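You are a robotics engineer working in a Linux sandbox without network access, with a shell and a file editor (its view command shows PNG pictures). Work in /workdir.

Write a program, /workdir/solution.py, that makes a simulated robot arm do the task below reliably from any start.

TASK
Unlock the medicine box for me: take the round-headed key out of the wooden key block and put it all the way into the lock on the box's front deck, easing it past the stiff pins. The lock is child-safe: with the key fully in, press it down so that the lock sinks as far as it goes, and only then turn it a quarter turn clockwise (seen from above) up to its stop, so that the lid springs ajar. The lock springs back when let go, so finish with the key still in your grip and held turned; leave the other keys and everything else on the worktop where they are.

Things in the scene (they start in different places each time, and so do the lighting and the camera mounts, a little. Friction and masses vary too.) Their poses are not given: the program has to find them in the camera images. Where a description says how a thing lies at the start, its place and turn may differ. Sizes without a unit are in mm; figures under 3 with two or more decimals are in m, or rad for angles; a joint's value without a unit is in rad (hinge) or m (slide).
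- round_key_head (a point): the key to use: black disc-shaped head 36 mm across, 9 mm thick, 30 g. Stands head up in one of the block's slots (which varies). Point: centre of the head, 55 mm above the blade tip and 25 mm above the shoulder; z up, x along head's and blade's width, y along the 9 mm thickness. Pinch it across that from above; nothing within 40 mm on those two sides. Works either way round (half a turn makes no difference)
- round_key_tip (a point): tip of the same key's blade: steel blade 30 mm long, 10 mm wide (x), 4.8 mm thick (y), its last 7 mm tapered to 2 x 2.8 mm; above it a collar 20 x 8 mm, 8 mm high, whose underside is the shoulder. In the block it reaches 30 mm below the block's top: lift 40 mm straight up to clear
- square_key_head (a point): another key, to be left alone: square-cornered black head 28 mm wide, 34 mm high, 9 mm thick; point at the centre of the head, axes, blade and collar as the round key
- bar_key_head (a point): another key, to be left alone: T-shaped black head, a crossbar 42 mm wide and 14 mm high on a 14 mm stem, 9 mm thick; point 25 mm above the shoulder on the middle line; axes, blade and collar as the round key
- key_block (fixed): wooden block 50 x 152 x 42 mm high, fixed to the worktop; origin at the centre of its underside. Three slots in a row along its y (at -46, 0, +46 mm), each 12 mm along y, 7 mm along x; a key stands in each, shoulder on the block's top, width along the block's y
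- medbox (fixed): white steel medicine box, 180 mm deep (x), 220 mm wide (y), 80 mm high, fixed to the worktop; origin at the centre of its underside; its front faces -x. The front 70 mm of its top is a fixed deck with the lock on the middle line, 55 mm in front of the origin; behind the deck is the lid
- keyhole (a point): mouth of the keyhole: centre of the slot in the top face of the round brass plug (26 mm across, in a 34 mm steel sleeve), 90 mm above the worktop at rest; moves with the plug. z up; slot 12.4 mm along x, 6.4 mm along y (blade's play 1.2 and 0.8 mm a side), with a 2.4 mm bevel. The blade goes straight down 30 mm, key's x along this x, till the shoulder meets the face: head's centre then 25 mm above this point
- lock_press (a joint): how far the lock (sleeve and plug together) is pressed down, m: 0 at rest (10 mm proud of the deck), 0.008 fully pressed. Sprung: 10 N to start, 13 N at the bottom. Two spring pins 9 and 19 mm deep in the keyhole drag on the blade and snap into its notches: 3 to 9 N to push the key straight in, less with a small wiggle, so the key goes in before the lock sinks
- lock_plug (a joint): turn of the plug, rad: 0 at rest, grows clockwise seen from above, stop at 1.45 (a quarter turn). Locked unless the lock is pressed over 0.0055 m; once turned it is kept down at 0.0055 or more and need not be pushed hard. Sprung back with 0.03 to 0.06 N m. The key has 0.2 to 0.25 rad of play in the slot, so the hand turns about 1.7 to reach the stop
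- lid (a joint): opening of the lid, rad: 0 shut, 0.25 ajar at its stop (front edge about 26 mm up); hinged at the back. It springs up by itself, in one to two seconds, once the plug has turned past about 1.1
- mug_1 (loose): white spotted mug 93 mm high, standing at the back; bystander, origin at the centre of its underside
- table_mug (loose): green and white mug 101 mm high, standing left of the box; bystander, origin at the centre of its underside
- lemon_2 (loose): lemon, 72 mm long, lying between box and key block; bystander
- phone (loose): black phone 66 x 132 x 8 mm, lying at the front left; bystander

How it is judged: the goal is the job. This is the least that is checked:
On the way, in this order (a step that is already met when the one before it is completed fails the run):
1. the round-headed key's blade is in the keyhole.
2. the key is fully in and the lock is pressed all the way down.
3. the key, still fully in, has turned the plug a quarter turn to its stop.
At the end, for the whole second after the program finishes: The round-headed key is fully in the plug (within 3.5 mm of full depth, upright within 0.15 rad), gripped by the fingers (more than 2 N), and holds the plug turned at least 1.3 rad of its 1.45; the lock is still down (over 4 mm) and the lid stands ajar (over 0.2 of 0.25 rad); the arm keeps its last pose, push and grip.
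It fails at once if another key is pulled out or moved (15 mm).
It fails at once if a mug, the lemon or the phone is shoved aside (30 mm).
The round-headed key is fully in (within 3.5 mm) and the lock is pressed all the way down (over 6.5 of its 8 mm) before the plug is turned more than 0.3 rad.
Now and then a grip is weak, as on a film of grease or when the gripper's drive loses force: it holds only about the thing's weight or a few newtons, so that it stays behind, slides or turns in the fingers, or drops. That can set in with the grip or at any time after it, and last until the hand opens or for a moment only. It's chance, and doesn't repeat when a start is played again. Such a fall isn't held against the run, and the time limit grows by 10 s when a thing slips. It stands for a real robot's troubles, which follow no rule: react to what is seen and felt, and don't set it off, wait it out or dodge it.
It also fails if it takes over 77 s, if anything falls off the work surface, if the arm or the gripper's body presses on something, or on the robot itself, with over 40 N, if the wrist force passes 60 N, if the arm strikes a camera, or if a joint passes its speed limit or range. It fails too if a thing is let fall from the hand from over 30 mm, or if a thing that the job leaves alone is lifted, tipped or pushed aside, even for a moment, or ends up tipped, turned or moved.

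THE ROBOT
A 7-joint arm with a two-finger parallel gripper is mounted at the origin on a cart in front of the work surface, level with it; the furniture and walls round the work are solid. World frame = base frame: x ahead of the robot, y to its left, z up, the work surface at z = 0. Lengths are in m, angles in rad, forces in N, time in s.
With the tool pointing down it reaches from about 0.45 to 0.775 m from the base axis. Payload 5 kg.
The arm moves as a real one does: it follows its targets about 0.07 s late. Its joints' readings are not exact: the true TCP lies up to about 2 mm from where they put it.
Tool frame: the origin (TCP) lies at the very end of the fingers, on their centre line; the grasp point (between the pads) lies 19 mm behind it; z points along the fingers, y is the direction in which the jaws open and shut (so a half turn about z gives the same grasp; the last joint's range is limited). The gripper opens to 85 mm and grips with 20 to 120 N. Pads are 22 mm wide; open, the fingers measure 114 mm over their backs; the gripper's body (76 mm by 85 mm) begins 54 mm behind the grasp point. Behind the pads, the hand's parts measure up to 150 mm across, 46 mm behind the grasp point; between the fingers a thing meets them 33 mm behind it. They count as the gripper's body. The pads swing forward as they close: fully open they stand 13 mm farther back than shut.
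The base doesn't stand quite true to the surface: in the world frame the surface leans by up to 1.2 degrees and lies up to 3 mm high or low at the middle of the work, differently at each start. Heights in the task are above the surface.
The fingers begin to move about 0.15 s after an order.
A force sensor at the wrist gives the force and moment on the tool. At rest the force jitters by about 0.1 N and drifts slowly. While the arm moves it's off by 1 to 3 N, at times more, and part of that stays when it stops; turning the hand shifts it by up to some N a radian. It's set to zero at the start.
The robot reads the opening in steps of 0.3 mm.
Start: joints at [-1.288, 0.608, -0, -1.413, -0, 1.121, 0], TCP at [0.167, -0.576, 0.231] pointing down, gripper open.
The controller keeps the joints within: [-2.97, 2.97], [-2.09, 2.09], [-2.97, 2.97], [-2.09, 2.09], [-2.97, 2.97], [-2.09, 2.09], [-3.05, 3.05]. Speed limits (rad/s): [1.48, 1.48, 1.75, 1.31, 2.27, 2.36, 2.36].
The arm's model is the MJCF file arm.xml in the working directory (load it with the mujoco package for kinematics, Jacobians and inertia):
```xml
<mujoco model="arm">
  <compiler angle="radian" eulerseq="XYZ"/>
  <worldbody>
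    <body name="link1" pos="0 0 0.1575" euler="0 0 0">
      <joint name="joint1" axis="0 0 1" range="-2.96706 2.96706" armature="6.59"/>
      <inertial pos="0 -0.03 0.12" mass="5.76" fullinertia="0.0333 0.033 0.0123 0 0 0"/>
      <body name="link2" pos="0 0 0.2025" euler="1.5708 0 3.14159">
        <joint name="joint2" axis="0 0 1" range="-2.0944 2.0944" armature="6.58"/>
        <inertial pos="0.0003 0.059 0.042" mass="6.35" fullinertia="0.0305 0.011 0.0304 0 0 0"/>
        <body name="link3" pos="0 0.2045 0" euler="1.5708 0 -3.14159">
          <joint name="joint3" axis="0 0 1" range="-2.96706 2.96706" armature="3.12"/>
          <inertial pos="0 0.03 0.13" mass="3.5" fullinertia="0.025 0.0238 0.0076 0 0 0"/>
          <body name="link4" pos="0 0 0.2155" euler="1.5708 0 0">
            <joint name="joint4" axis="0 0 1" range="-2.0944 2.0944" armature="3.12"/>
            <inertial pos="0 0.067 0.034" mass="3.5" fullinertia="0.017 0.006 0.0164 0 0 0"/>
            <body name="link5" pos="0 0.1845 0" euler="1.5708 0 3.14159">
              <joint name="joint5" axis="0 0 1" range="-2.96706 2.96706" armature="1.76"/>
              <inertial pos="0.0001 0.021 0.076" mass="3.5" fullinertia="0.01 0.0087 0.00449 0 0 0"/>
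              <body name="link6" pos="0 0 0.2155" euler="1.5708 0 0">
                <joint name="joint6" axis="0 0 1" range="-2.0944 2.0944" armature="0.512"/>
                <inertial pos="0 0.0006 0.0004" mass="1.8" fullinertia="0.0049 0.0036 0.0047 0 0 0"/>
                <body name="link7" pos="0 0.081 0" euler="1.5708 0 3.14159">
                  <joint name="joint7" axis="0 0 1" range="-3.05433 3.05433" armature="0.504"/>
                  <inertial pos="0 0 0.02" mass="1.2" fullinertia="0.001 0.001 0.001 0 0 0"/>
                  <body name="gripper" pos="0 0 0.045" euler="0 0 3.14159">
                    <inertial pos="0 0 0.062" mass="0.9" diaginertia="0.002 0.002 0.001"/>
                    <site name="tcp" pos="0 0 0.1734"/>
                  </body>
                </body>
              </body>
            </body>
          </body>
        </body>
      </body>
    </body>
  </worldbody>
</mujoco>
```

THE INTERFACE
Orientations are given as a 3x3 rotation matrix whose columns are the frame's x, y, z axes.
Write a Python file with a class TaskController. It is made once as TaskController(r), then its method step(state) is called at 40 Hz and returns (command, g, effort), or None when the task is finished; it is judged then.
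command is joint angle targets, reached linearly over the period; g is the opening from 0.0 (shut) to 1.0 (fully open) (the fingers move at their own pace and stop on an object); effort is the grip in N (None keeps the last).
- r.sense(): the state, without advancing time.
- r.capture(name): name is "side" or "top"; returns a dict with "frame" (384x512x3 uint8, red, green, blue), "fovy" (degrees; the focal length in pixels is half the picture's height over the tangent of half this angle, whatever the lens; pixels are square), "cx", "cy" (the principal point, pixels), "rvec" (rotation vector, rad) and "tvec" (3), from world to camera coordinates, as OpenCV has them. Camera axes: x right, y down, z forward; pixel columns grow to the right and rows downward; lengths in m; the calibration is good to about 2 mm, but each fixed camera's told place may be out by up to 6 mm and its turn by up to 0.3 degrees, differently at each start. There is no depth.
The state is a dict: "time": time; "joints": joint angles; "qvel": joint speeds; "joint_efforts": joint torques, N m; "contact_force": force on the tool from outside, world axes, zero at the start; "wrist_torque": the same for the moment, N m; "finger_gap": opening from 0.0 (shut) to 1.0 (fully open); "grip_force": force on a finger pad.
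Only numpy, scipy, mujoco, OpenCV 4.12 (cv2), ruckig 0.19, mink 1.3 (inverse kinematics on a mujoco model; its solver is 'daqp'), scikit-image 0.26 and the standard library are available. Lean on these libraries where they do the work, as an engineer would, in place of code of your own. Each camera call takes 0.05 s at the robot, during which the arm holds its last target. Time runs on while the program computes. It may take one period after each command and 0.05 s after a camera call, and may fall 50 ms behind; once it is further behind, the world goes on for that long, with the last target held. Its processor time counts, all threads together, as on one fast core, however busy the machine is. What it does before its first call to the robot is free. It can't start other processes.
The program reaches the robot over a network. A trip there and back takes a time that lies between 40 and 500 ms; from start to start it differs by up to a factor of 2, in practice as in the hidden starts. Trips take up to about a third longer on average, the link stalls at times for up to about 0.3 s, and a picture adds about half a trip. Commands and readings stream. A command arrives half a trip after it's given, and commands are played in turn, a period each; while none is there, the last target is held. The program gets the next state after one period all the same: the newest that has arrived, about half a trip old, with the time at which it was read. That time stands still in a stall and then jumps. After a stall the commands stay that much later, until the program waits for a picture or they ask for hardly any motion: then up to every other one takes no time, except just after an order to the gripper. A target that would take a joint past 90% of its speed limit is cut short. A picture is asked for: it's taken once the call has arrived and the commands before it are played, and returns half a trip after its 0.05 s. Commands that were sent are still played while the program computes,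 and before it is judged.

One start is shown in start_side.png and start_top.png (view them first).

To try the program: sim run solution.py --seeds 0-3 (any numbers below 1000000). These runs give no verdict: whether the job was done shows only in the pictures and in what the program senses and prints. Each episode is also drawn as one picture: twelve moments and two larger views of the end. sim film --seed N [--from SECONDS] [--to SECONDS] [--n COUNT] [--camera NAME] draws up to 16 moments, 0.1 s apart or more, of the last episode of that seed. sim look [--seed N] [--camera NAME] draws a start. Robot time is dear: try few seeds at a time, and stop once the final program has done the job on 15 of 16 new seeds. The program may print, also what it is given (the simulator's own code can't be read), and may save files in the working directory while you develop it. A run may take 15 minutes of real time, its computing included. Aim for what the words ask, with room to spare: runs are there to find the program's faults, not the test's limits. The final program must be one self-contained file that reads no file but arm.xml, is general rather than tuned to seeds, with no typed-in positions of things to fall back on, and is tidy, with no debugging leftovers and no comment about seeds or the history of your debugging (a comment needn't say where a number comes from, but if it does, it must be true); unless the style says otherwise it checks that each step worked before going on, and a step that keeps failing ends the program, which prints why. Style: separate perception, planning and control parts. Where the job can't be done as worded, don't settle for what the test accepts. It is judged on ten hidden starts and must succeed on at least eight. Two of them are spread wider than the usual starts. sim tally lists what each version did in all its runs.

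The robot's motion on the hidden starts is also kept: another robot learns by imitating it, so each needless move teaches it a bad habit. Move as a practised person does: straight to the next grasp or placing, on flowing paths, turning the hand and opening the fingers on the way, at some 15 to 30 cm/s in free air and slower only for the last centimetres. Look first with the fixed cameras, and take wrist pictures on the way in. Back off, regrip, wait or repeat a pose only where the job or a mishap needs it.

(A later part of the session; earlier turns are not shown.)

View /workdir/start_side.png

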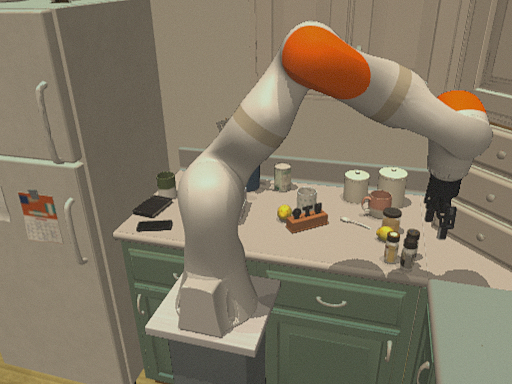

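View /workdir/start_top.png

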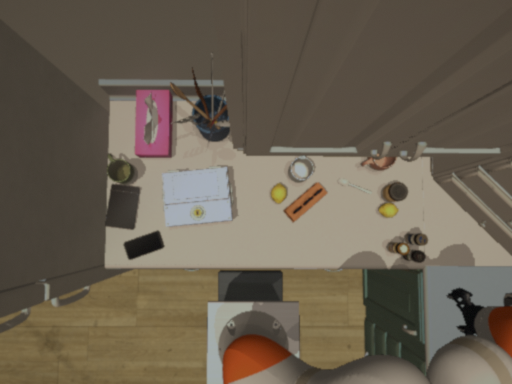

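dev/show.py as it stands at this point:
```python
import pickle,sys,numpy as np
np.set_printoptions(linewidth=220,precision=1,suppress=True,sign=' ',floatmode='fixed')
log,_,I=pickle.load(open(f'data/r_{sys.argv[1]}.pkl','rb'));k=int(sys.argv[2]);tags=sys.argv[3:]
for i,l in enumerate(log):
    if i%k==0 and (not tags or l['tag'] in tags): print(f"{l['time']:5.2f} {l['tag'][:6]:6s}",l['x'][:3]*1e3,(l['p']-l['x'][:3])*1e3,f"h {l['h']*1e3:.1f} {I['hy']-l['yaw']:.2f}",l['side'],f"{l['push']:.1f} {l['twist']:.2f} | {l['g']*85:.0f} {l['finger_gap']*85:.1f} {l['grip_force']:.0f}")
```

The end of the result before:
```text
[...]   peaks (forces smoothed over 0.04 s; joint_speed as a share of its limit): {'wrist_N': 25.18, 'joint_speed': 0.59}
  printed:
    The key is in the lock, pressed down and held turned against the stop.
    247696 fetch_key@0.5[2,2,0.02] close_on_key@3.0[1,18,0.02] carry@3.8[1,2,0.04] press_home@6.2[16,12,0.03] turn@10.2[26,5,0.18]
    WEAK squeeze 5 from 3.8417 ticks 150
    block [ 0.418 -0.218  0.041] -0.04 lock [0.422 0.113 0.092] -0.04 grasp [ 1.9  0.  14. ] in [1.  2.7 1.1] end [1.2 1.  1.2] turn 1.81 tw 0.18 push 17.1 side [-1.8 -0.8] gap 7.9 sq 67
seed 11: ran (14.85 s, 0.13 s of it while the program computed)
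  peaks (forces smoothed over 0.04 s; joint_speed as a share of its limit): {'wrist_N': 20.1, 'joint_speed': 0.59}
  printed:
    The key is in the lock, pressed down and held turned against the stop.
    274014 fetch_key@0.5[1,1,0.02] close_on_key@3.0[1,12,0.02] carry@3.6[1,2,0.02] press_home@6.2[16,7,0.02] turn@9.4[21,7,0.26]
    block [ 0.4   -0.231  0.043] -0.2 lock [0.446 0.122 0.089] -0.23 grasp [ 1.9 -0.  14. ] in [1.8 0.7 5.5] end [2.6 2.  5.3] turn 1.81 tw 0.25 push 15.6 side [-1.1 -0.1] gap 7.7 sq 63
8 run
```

```bash
cd /workdir; python dev/show.py 139740 4 close_on_key let_go carry press_home; echo;  python dev/show.py 247696 4 close_on_key carry press_home
```

```text
 3.34 close_ [ 487.6 -205.9   52.7] [-0.2 -0.1 14.2] h -19.7 1.59 [-0.0 -0.0] -0.7 0.00 | 0 34.0 0
 3.44 close_ [ 487.6 -205.9   52.7] [-0.2  0.0  4.5] h -29.5 1.59 [ 0.0 -0.0] 0.0 0.00 | 0 34.0 0
 3.55 close_ [ 487.6 -205.9   52.7] [-0.2  0.1  0.3] h -33.7 1.59 [-0.0 -0.0] 0.1 -0.02 | 0 34.0 0
 3.64 close_ [ 487.6 -205.9   52.7] [-0.1  0.0 -0.1] h -34.1 1.59 [ 0.0 -0.0] 0.5 -0.02 | 0 31.5 0
 3.75 close_ [ 487.6 -205.9   52.7] [-0.0  0.0 -0.0] h -34.0 1.59 [-0.0 -0.0] 0.5 -0.01 | 0 15.9 0
 3.83 close_ [ 488.1 -205.9   52.7] [ 0.1 -0.1  0.1] h -33.9 1.59 [ 4.2 -0.4] -1.0 -0.01 | 0 7.9 61
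 3.94 close_ [ 488.5 -206.0   52.7] [-0.4 -0.0  0.1] h -33.9 1.59 [ 4.8 -0.6] -0.2 -0.02 | 0 7.9 61
 4.04 close_ [ 488.9 -206.0   52.7] [-0.6  0.0  0.2] h -33.8 1.59 [ 6.4 -0.9] -1.3 -0.03 | 0 8.5 26
 4.14 close_ [ 488.9 -206.1   52.7] [-0.8  0.1  0.1] h -33.9 1.59 [ 0.9 -0.1] 0.4 -0.01 | 0 9.4 1
 4.24 close_ [ 488.9 -206.1   52.7] [-0.5  0.1  0.0] h -34.0 1.59 [ 0.4 -0.1] 0.4 -0.01 | 0 9.1 0
 4.34 close_ [ 488.9 -206.1   52.7] [-0.1  0.0  0.0] h -34.0 1.59 [-0.2  0.1] 0.6 -0.01 | 0 9.1 1
 4.44 close_ [ 488.9 -206.1   52.7] [-0.0  0.0 -0.0] h -34.0 1.59 [-0.1  0.0] 0.6 -0.01 | 0 9.1 1
 4.54 close_ [ 488.9 -206.1   52.7] [-0.0 -0.0  0.0] h -34.0 1.59 [-0.1  0.1] 0.6 -0.00 | 0 9.1 1
 4.64 close_ [ 488.9 -206.1   52.7] [-0.0  0.0 -0.0] h -34.0 1.59 [-0.1  0.1] 0.6 0.01 | 0 9.1 1
 4.74 close_ [ 488.9 -206.1   52.7] [ 0.0 -0.0  0.0] h -34.0 1.59 [-0.1 -0.0] 0.5 -0.00 | 0 9.1 1
 4.84 let_go [ 488.9 -206.1   52.7] [ 0.0 -0.0  0.0] h -34.0 1.59 [-0.1  0.1] 0.6 -0.00 | 23 9.1 1
 4.94 let_go [ 488.9 -206.1   52.7] [ 0.0 -0.0  0.0] h -34.0 1.59 [-0.1  0.0] 0.6 0.00 | 23 9.1 1
 5.04 let_go [ 488.9 -206.1   52.7] [-0.0  0.0  0.0] h -34.0 1.59 [-0.1  0.0] 0.6 -0.01 | 23 9.1 1
 5.13 let_go [ 488.9 -206.1   52.7] [ 0.0  0.0 -0.0] h -34.0 1.59 [-0.0 -0.0] 0.6 -0.00 | 23 12.5 0
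 5.24 close_ [ 488.9 -206.1   52.7] [ 0.0 -0.0  0.0] h -34.0 1.59 [-0.0  0.0] 0.2 -0.00 | 0 23.0 0
 5.34 close_ [ 488.9 -206.1   52.7] [-0.0  0.0 -0.0] h -34.0 1.59 [-0.0 -0.0] 0.1 0.01 | 0 23.0 0
 5.44 close_ [ 488.9 -206.1   52.7] [-0.0 -0.0 -0.0] h -34.0 1.59 [ 0.0  0.1] 0.0 -0.00 | 0 23.0 0
 5.54 close_ [ 488.9 -206.1   52.7] [-0.1 -0.0 -0.0] h -34.0 1.59 [-0.0 -0.0] -0.1 0.01 | 0 14.8 0
 5.64 carry  [ 488.9 -206.1   53.0] [ 0.1 -0.0 -0.2] h -33.9 1.59 [-0.3  0.2] 3.9 0.00 | 0 7.9 60
 5.74 carry  [ 488.9 -206.1   56.4] [ 0.1 -0.0 -3.6] h -33.9 1.59 [-0.2  0.2] 4.2 0.01 | 0 7.9 60
 5.84 carry  [ 488.8 -206.2   65.6] [  0.2   0.2 -12.6] h -33.7 1.59 [ 0.0 -0.0] -0.7 0.00 | 0 7.9 59
 5.95 carry  [ 488.7 -206.5   80.5] [  0.1   0.4 -24.4] h -30.6 1.59 [ 0.0  0.0] -1.9 0.01 | 0 7.9 59
 6.04 carry  [ 488.5 -206.7   98.2] [  0.1   0.6 -34.6] h -23.0 1.59 [ 0.1  0.0] -1.9 0.01 | 0 7.9 59
 6.15 carry  [ 488.4 -207.0  116.2] [  0.2   0.6 -37.3] h -7.8 1.59 [ 0.0 -0.0] -1.3 -0.01 | 0 7.9 59
 6.23 carry  [ 488.0 -205.8  134.0] [  0.5  -0.9 -40.5] h 6.8 1.59 [-0.0 -0.0] -0.3 -0.02 | 0 7.9 59
 6.33 carry  [ 486.8 -199.0  148.9] [  1.6  -7.9 -37.4] h 24.8 1.59 [ 0.0  0.0] -0.2 0.00 | 0 7.9 59
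 6.44 carry  [ 484.7 -185.5  158.3] [  3.5 -20.6 -27.5] h 44.1 1.59 [ 0.0 -0.1] -0.1 0.01 | 0 7.9 59
 6.54 carry  [ 481.5 -165.0  162.1] [  5.5 -35.6 -15.6] h 59.7 1.55 [-0.1 -0.2] 0.4 -0.00 | 0 8.8 11
 6.64 carry  [ 477.6 -139.2  165.0] [  7.6 -49.2  -8.0] h 70.0 1.49 [-0.0 -0.0] 1.5 0.00 | 0 8.8 5
 6.74 carry  [ 473.4 -111.9  172.0] [  8.9 -57.1 -10.2] h 74.5 1.39 [ 0.0 -0.0] -0.3 -0.01 | 0 8.8 5
 6.85 carry  [469.2 -84.7 180.5] [  8.8 -57.0 -15.7] h 77.1 1.24 [ 0.1  0.3] -1.6 0.01 | 0 8.8 5
 6.94 carry  [465.0 -57.4 186.5] [  9.2 -59.3 -16.0] h 82.6 1.11 [ 0.1  0.2] -0.2 -0.01 | 0 8.8 5
 7.03 carry  [460.8 -30.0 188.2] [  9.5 -61.6  -9.9] h 89.9 0.98 [ 0.0  0.1] 1.0 0.01 | 0 8.8 5
 7.14 carry  [456.7  -2.7 188.6] [  9.2 -59.5  -3.0] h 96.9 0.82 [-0.0  0.0] 1.1 -0.00 | 0 8.8 5
 7.22 carry  [ 452.5   24.7  189.0] [  9.9 -64.1  -1.1] h 98.8 0.70 [-0.1 -0.0] 0.9 0.01 | 0 8.8 5
 7.33 carry  [ 448.6   50.6  189.4] [  9.3 -60.3  -0.8] h 99.0 0.54 [ 0.0  0.0] -1.4 0.02 | 0 8.8 5
 7.45 carry  [ 445.5   71.1  189.6] [  7.5 -48.9  -0.7] h 99.0 0.38 [-0.0  0.1] -1.3 0.02 | 0 8.8 5
 7.55 carry  [ 443.4   84.8  188.6] [  5.7 -36.6   0.8] h 99.0 0.24 [-0.0  0.3] 0.5 0.01 | 0 8.8 5
 7.64 carry  [ 442.4   91.8  183.5] [  3.6 -24.1   6.1] h 99.0 0.14 [ 0.0  0.3] -0.2 0.01 | 0 8.8 5
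 7.74 carry  [ 442.2   93.5  176.6] [  1.6 -10.7  12.3] h 98.1 0.06 [ 0.0 -0.0] 0.2 0.01 | 0 8.8 5
 7.84 carry  [ 442.3   93.6  171.7] [ 0.3 -2.6 12.8] h 93.6 0.01 [ 0.1 -0.1] 0.0 0.01 | 0 8.8 5
 7.94 press_ [ 442.3   93.6  169.5] [-0.0 -0.2  8.4] h 86.9 0.00 [-0.0 -0.3] -0.3 -0.01 | 0 8.8 5
 8.04 press_ [ 442.3   93.6  167.5] [-0.1 -0.1  5.0] h 81.5 0.00 [-0.0 -0.2] -0.7 0.00 | 0 8.8 5
 8.15 press_ [ 442.3   93.6  165.5] [-0.1 -0.1  4.1] h 78.6 0.00 [-0.0 -0.1] 0.1 -0.01 | 0 8.8 5
 8.24 press_ [ 442.4   93.7  163.5] [-0.0 -0.1  4.3] h 76.8 0.00 [ 0.0  0.1] 0.2 -0.00 | 0 8.8 5
 8.35 press_ [ 442.4   93.7  161.5] [-0.0 -0.1  4.2] h 74.7 0.00 [ 0.0  0.0] -0.2 0.00 | 0 8.8 5
 8.44 press_ [ 442.4   93.7  159.5] [-0.1 -0.1  4.3] h 72.8 0.00 [ 0.0 -0.0] 0.2 -0.00 | 0 8.8 5
 8.54 press_ [ 442.4   93.8  157.5] [-0.1 -0.0  4.3] h 70.8 0.00 [-0.0  0.0] 0.2 0.00 | 0 8.8 5
 8.65 press_ [ 442.4   93.8  155.5] [-0.0 -0.0  4.2] h 68.7 0.00 [ 0.0  0.0] 0.2 -0.00 | 0 8.8 5
 8.74 press_ [ 442.4   93.8  153.5] [-0.1 -0.1  4.3] h 66.8 0.00 [ 0.0 -0.0] -0.1 -0.01 | 0 8.8 5
 8.84 press_ [ 442.5   93.9  151.5] [-0.0 -0.1  4.3] h 64.8 0.00 [ 0.1 -0.0] 0.1 0.01 | 0 8.8 5
 8.94 press_ [ 442.5   93.9  149.5] [-0.1 -0.1  4.3] h 62.8 -0.00 [-0.1 -0.1] 0.2 -0.01 | 0 8.8 5
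 9.04 press_ [ 442.5   93.9  147.5] [-0.0 -0.1  4.3] h 60.8 0.00 [ 0.0  0.1] 0.3 0.00 | 0 8.8 5
 9.13 press_ [ 442.5   94.0  145.5] [-0.0 -0.1  4.5] h 59.0 0.00 [-0.0  0.0] -0.0 0.00 | 0 8.8 5
 9.24 press_ [ 442.5   94.0  143.5] [-0.1 -0.1  4.3] h 56.8 0.00 [-0.0  0.0] -0.0 0.01 | 0 8.8 5
 9.34 press_ [ 442.5   94.0  141.5] [-0.0 -0.1  4.4] h 54.9 0.00 [ 0.0 -0.0] 0.1 -0.01 | 0 8.8 5
 9.44 press_ [ 442.6   94.0  139.5] [-0.0 -0.1  4.3] h 52.9 0.00 [ 0.0  0.0] 0.1 0.00 | 0 8.8 5
 9.54 press_ [ 442.6   94.1  137.5] [-0.0 -0.1  4.3] h 50.8 -0.00 [-0.0  0.0] 0.2 0.01 | 0 8.8 5
 9.65 press_ [ 442.6   94.1  135.5] [-0.0 -0.1  4.2] h 48.7 0.00 [-0.0 -0.1] 0.3 0.00 | 0 8.8 5
 9.73 press_ [ 442.6   94.1  133.5] [-0.0 -0.1  4.5] h 47.0 0.00 [ 0.0 -0.0] -0.0 0.01 | 0 8.8 5
 9.85 press_ [ 442.6   94.2  131.5] [-0.1 -0.1  4.2] h 44.7 -0.00 [-0.1 -0.1] 0.1 0.00 | 0 8.8 5
 9.94 press_ [ 442.6   94.2  129.5] [-0.1 -0.1  4.3] h 42.8 0.00 [ 0.1  0.0] 0.3 -0.00 | 0 8.8 5
10.04 press_ [ 442.7   94.2  127.5] [-0.0 -0.1  4.3] h 40.8 0.00 [ 0.0  0.0] 0.1 -0.02 | 0 8.8 5
10.14 press_ [ 442.7   94.3  125.5] [-0.0 -0.1  4.4] h 38.9 0.00 [ 0.0 -0.0] 0.1 0.01 | 0 8.8 5
10.23 press_ [ 442.7   94.3  123.5] [-0.1 -0.1  4.5] h 37.0 0.00 [ 0.1  0.5] 0.1 0.00 | 0 8.8 5
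10.34 press_ [ 442.7   94.4  121.5] [ 0.0 -0.1  4.4] h 34.9 0.00 [ 0.3  1.9] 0.7 0.01 | 0 8.8 5
10.45 press_ [ 442.7   94.5  119.5] [ 0.0 -0.1  4.2] h 32.7 -0.00 [ 0.3  2.0] 0.7 -0.01 | 0 8.8 5
10.53 press_ [ 442.8   94.6  117.5] [ 0.0 -0.1  4.5] h 31.0 -0.00 [ 0.2  2.0] 1.2 0.01 | 0 8.8 5
10.65 press_ [ 442.8   94.7  115.5] [-0.0 -0.0  4.2] h 28.7 -0.00 [ 0.2  1.6] 1.3 0.01 | 0 8.8 4
10.74 press_ [ 442.8   94.7  113.5] [-0.0 -0.1  4.4] h 26.9 -0.00 [-0.1  1.4] 1.8 0.00 | 0 7.9 63
10.84 press_ [ 442.8   94.8  111.5] [ 0.0 -0.0  4.4] h 24.9 -0.00 [-0.2  1.0] 1.2 -0.00 | 0 7.9 63
10.93 press_ [ 442.8   94.8  109.5] [ 0.0 -0.0  4.5] h 23.0 0.00 [ 0.2  0.9] 0.3 -0.00 | 0 7.9 63
11.03 press_ [ 442.9   94.8  107.5] [-0.0 -0.0  4.7] h 21.2 -0.00 [ 0.1  1.0] 0.7 0.00 | 0 7.9 63
11.14 press_ [ 442.9   94.9  105.5] [-0.0 -0.0  4.4] h 18.9 -0.00 [-0.2  1.0] 1.6 0.00 | 0 7.9 63
11.24 press_ [ 442.9   94.9  103.5] [ 0.0 -0.0  4.4] h 16.9 -0.00 [-0.4  1.1] 2.9 -0.00 | 0 7.9 63
11.35 press_ [ 442.9   94.9  101.5] [-0.0 -0.0  4.2] h 14.7 -0.00 [-0.5  1.1] 2.6 0.00 | 0 7.9 63
11.37 press_ [ 442.9   95.0   99.5] [-0.0 -0.1  5.9] h 14.4 0.00 [-0.4  1.1] 2.5 0.00 | 0 7.9 63
11.37 press_ [ 442.9   95.0   97.9] [-0.0 -0.1  7.5] h 14.4 0.00 [-0.4  1.1] 2.5 0.00 | 0 7.9 63
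11.64 press_ [ 442.9   95.0   97.4] [ 0.0 -0.0  5.1] h 11.5 -0.00 [ 0.2  1.0] 0.5 -0.00 | 0 7.9 63
11.74 press_ [ 442.9   95.0   95.7] [-0.0 -0.1  6.6] h 11.4 -0.00 [-0.3  0.8] 1.6 0.01 | 0 7.9 63
11.85 press_ [ 443.0   95.1   93.9] [ 0.0 -0.1  6.7] h 9.6 0.00 [-1.4  0.5] 9.1 0.00 | 0 7.9 64
11.93 press_ [ 442.9   95.1   93.4] [ 0.1 -0.0  5.8] h 8.2 0.00 [-1.5  0.5] 9.8 0.01 | 0 7.9 64
12.05 press_ [ 442.9   95.1   93.2] [ 0.1 -0.0  4.6] h 6.8 0.00 [-1.5  0.5] 10.4 0.00 | 0 7.9 64
12.14 press_ [ 442.9   95.1   93.2] [ 0.2 -0.0  3.8] h 6.0 0.00 [-1.9  0.4] 11.1 -0.00 | 0 7.9 64
12.25 press_ [ 442.9   95.1   93.2] [ 0.1  0.0  1.7] h 4.0 -0.00 [-1.9  0.5] 11.6 0.01 | 0 7.9 65
12.35 press_ [ 442.9   95.1   93.1] [ 0.2  0.1  0.7] h 2.8 -0.00 [-1.6  0.3] 11.9 0.02 | 0 7.9 65
12.43 press_ [ 442.9   95.1   92.8] [ 0.2  0.1  0.7] h 2.5 0.00 [-1.6  0.4] 12.1 0.01 | 0 7.9 65
12.53 press_ [ 442.9   95.1   92.6] [ 0.1  0.0  0.8] h 2.4 0.00 [-1.5  0.3] 12.2 0.01 | 0 7.9 65
12.64 press_ [ 442.9   95.1   92.3] [ 0.1  0.1  0.8] h 2.1 -0.00 [-1.6  0.3] 12.3 0.00 | 0 7.9 65
12.74 press_ [ 442.9   95.1   92.1] [ 0.2  0.0  0.8] h 1.8 0.00 [-2.1  0.1] 16.6 0.02 | 0 7.9 65

 3.07 close_ [ 418.3 -217.9   55.3] [ 0.0 -0.0  8.6] h -25.4 1.57 [-0.0  0.0] -0.8 0.01 | 0 34.0 0
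 3.17 close_ [ 418.3 -217.9   55.3] [-0.1  0.1  1.9] h -32.1 1.57 [-0.1  0.1] -0.1 0.00 | 0 34.0 0
 3.26 close_ [ 418.3 -217.9   55.3] [-0.1  0.0  0.1] h -33.9 1.57 [ 0.0  0.1] 0.9 0.00 | 0 34.0 0
 3.37 close_ [ 418.3 -217.9   55.3] [-0.0  0.0 -0.0] h -34.0 1.57 [ 0.0 -0.0] 0.8 0.01 | 0 24.4 0
 3.47 close_ [ 418.6 -217.9   55.3] [-0.3 -0.0  0.0] h -34.0 1.57 [ 8.5  0.2] 0.6 -0.04 | 0 9.6 11
 3.56 close_ [ 419.7 -217.9   55.3] [-0.5 -0.2  0.1] h -33.8 1.57 [ 7.6 -0.3] -1.4 -0.00 | 0 7.9 61
 3.67 close_ [ 420.0 -217.9   55.3] [-0.8 -0.2  0.2] h -33.8 1.57 [ 7.6 -0.2] -1.1 -0.02 | 0 7.9 61
 3.77 close_ [ 420.2 -217.9   55.3] [-0.6 -0.2  0.1] h -33.8 1.57 [ 7.1 -0.6] 0.0 -0.01 | 0 7.9 62
 3.87 carry  [ 420.2 -217.9   55.6] [-0.2 -0.0 -0.2] h -33.9 1.57 [ 1.4 -0.2] 0.2 -0.00 | 0 8.8 11
 3.97 carry  [ 420.2 -217.9   59.0] [-0.1  0.0 -3.7] h -33.9 1.57 [ 0.1 -0.1] 0.3 0.01 | 0 8.8 5
 4.07 carry  [ 420.4 -218.0   68.2] [ -0.3   0.2 -12.6] h -33.7 1.57 [ 0.0 -0.1] -0.5 -0.00 | 0 8.8 5
 4.16 carry  [ 420.7 -218.2   83.1] [ -0.5   0.3 -24.8] h -31.0 1.57 [ 0.5 -0.0] -1.1 0.01 | 0 8.8 5
 4.27 carry  [ 421.0 -218.3  100.8] [ -0.7   0.4 -33.5] h -22.0 1.57 [ 0.4 -0.1] -1.3 -0.01 | 0 8.8 5
 4.37 carry  [ 421.3 -218.5  118.8] [ -0.8   0.4 -37.2] h -7.7 1.57 [ 0.0 -0.0] -1.3 0.00 | 0 8.8 5
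 4.47 carry  [ 421.6 -217.1  136.5] [ -0.7  -1.2 -37.5] h 9.8 1.57 [-0.1  0.0] 0.1 0.01 | 0 8.8 5
 4.56 carry  [ 422.1 -210.1  151.5] [ -0.8  -8.4 -35.9] h 26.3 1.57 [-0.0 -0.0] 0.1 0.01 | 0 8.8 5
 4.67 carry  [ 422.6 -196.1  160.8] [ -1.0 -21.2 -25.9] h 45.6 1.56 [ 0.1 -0.3] -0.1 0.02 | 0 8.8 5
 4.77 carry  [ 423.2 -175.0  164.4] [ -1.0 -35.9 -14.3] h 60.8 1.53 [ 0.1 -0.2] 0.7 0.00 | 0 8.8 5
 4.80 carry  [ 423.7 -148.5  164.9] [ -1.5 -58.7 -10.9] h 64.6 1.51 [-0.1 -0.0] 1.0 0.00 | 0 8.8 5
 4.80 carry  [ 424.2 -120.5  165.2] [ -2.0 -86.7 -11.2] h 64.6 1.51 [-0.0  0.0] 0.2 0.00 | 0 8.8 5
 5.06 carry  [424.6 -92.5 165.5] [ -1.3 -82.3  -1.0] h 74.8 1.36 [ 0.2  0.5] -1.2 0.02 | 0 8.8 5
 5.17 carry  [424.8 -64.3 165.7] [  -1.6 -106.9   -1.2] h 74.8 1.34 [ 0.1 -1.2] -1.5 -0.00 | 0 8.8 5
 5.27 carry  [424.9 -36.2 166.0] [  -1.1 -110.5   -1.1] h 75.0 1.22 [ 0.2  0.4] 0.0 0.02 | 0 8.8 5
 5.37 carry  [424.8  -8.1 166.3] [  -0.5 -110.5   -1.0] h 75.1 1.09 [ 0.1  0.1] -0.8 0.01 | 0 8.8 5
 5.46 carry  [ 424.6   20.1  166.5] [   0.0 -112.8   -1.1] h 75.0 0.97 [ 0.1  0.1] -0.6 0.02 | 0 8.8 5
 5.54 carry  [ 424.3   48.1  166.8] [   0.6 -117.4   -1.1] h 75.0 0.86 [ 0.1  0.0] -0.0 0.01 | 0 8.8 5
 5.54 carry  [ 423.8   73.8  167.0] [   1.0 -143.1   -1.4] h 75.0 0.86 [-0.0  0.0] 0.0 0.00 | 0 8.8 5
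 5.77 carry  [ 423.4   93.2  167.1] [  1.5 -99.2  -0.8] h 75.1 0.56 [ 0.0  0.1] 0.0 0.03 | 0 8.8 5
 5.86 carry  [ 423.1  105.6  165.2] [  1.6 -85.8   1.4] h 75.0 0.44 [-0.0  0.0] 0.4 0.02 | 0 8.8 5
 5.96 carry  [ 422.9  111.2  159.2] [  1.5 -63.5   7.6] h 75.0 0.30 [ 0.0  0.1] 0.1 0.01 | 0 8.8 5
 6.07 carry  [ 422.7  112.1  152.5] [  1.1 -36.9  14.6] h 75.0 0.17 [-0.0  0.3] 0.8 -0.00 | 0 8.8 5
 6.17 carry  [ 422.7  112.1  148.5] [  0.8 -18.0  18.6] h 74.8 0.09 [ 0.1  0.1] -0.2 0.02 | 0 8.8 5
 6.26 press_ [ 422.6  112.2  146.4] [ 0.6 -6.7 18.6] h 72.7 0.03 [-0.0  0.0] 0.3 0.01 | 0 8.8 5
 6.37 press_ [ 422.6  112.2  144.4] [ 0.3 -0.8 14.3] h 66.3 0.00 [ 0.0 -0.1] -0.5 -0.01 | 0 8.8 5
 6.47 press_ [ 422.6  112.2  142.4] [ 0.1 -0.0  9.8] h 59.8 -0.00 [-0.0 -0.3] -0.3 -0.01 | 0 8.8 5
 6.57 press_ [ 422.5  112.2  140.4] [ 0.1 -0.1  7.9] h 55.9 -0.00 [-0.0 -0.1] -0.2 -0.01 | 0 8.8 5
 6.67 press_ [ 422.5  112.2  138.4] [ 0.1 -0.1  7.8] h 53.8 -0.00 [-0.0  0.0] 0.4 0.01 | 0 8.8 5
 6.77 press_ [ 422.5  112.3  136.4] [ 0.1 -0.1  7.8] h 51.8 -0.00 [ 0.1 -0.1] 0.3 0.01 | 0 8.8 5
 6.86 press_ [ 422.4  112.3  134.5] [ 0.2 -0.1  8.0] h 50.0 -0.00 [ 0.0  0.0] 0.2 -0.01 | 0 8.8 5
 6.94 press_ [ 422.4  112.3  133.3] [ 0.1 -0.1  7.4] h 48.3 -0.00 [-0.0 -0.0] 0.2 0.01 | 0 8.8 5
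 7.06 press_ [ 422.4  112.3  132.0] [ 0.1 -0.1  6.4] h 46.0 -0.00 [ 0.0  0.0] -0.1 0.00 | 0 8.8 5
 7.16 press_ [ 422.4  112.3  130.0] [ 0.1 -0.1  6.4] h 44.0 -0.00 [ 0.0 -0.0] -0.3 0.01 | 0 8.8 5
 7.26 press_ [ 422.3  112.3  128.0] [ 0.1 -0.1  6.5] h 42.1 -0.00 [ 0.0 -0.0] -0.3 -0.01 | 0 8.8 5
 7.37 press_ [ 422.3  112.4  126.2] [ 0.1 -0.1  7.1] h 40.9 -0.00 [ 0.0  0.4] 0.8 -0.00 | 0 8.8 5
 7.47 press_ [ 422.3  112.4  124.7] [ 0.2 -0.0  7.1] h 39.5 -0.00 [ 0.0  0.5] 0.7 -0.00 | 0 8.8 5
 7.57 press_ [ 422.2  112.4  123.0] [ 0.2 -0.0  6.9] h 37.5 -0.00 [ 0.1  0.5] 0.6 -0.01 | 0 8.8 5
 7.67 press_ [ 422.2  112.8  121.2] [ 0.2 -0.2  6.8] h 35.5 -0.00 [ 0.2  5.3] 1.9 -0.03 | 0 7.9 65
 7.77 press_ [ 422.2  113.4  119.7] [ 0.3 -0.6  6.5] h 33.8 -0.00 [ 0.3  8.0] 2.8 -0.03 | 0 7.9 64
 7.86 press_ [ 422.2  113.9  118.7] [ 0.3 -1.0  6.2] h 32.4 -0.00 [ 0.4  9.7] 3.7 -0.06 | 0 7.9 64
 7.96 press_ [ 422.2  114.3  118.0] [ 0.3 -1.3  5.2] h 30.8 -0.00 [  1.0  11.5] 4.9 -0.07 | 0 7.9 65
 8.07 press_ [ 422.3  114.7  117.2] [ 0.5 -1.3  4.1] h 28.8 -0.00 [ 3.6  8.6] 2.2 -0.05 | 0 7.9 65
 8.16 press_ [ 422.4  115.0  115.8] [ 0.4 -1.1  4.1] h 27.5 -0.00 [ 3.9  4.6] 1.6 -0.02 | 0 7.9 65
 8.27 press_ [ 422.7  115.1  114.0] [ 0.1 -1.0  4.8] h 26.3 -0.00 [ 3.9  0.8] 1.5 -0.03 | 0 7.9 64
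 8.37 press_ [ 423.0  115.1  112.0] [-0.3 -0.7  6.1] h 25.6 0.00 [ 3.7 -0.4] 2.2 -0.00 | 0 7.9 64
 8.46 press_ [ 423.1  115.1  110.1] [-0.3 -0.3  7.2] h 24.9 -0.00 [ 3.1 -0.2] 2.0 -0.01 | 0 7.9 64
 8.57 press_ [ 423.1  115.1  108.7] [-0.2 -0.1  7.1] h 23.4 -0.00 [ 2.5 -0.1] 1.3 0.00 | 0 7.9 64
 8.67 press_ [ 423.1  115.2  107.0] [-0.1  0.0  6.9] h 21.5 -0.00 [ 1.6 -0.1] 0.6 0.01 | 0 7.9 64
 8.77 press_ [ 423.0  115.2  105.1] [ 0.0 -0.1  6.8] h 19.4 -0.00 [ 0.2  0.0] 0.3 -0.00 | 0 7.9 64
 8.87 press_ [ 423.0  115.2  103.1] [ 0.1 -0.1  7.0] h 17.6 0.00 [-0.3  0.1] 1.5 0.01 | 0 7.9 64
 8.96 press_ [ 423.0  115.2  101.6] [ 0.1 -0.0  7.2] h 16.3 -0.00 [-0.5  0.0] 2.3 0.00 | 0 7.9 64
 9.07 press_ [ 423.0  115.2   99.8] [ 0.1 -0.1  7.0] h 14.4 -0.00 [-0.7  0.0] 1.5 0.02 | 0 7.9 64
 9.16 press_ [ 422.9  115.2   98.0] [ 0.1 -0.1  7.0] h 12.6 -0.00 [-0.5 -0.0] 0.8 -0.01 | 0 7.9 64
 9.26 press_ [ 422.9  115.3   96.1] [ 0.1 -0.1  7.0] h 10.7 -0.00 [-0.4  0.0] 0.6 0.01 | 0 7.9 64
 9.36 press_ [ 422.9  115.3   94.5] [ 0.1 -0.0  7.1] h 9.1 -0.00 [-1.3 -0.3] 9.6 0.03 | 0 7.9 65
 9.47 press_ [ 422.8  115.3   94.0] [ 0.2 -0.1  5.9] h 7.4 -0.00 [-2.0 -0.4] 9.7 0.01 | 0 7.9 65
 9.57 press_ [ 422.8  115.3   93.8] [ 0.2  0.0  4.2] h 5.6 -0.00 [-2.0 -0.4] 10.5 0.01 | 0 7.9 65
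 9.66 press_ [ 422.8  115.3   93.8] [ 0.2  0.0  2.5] h 3.9 -0.00 [-2.1 -0.4] 11.3 0.01 | 0 7.9 65
 9.77 press_ [ 422.8  115.3   93.8] [ 0.1  0.0  0.9] h 2.2 -0.00 [-2.0 -0.4] 11.7 0.00 | 0 7.9 65
 9.86 press_ [ 422.7  115.3   93.5] [ 0.2  0.0  0.6] h 1.7 -0.00 [-2.0 -0.5] 12.0 0.02 | 0 7.9 66
 9.97 press_ [ 422.7  115.3   93.3] [ 0.2  0.0  0.7] h 1.6 -0.00 [-1.8 -0.6] 12.2 -0.00 | 0 7.9 66
10.06 press_ [ 422.7  115.3   93.0] [ 0.2  0.0  0.8] h 1.4 -0.00 [-1.7 -0.5] 12.2 0.01 | 0 7.9 66
```

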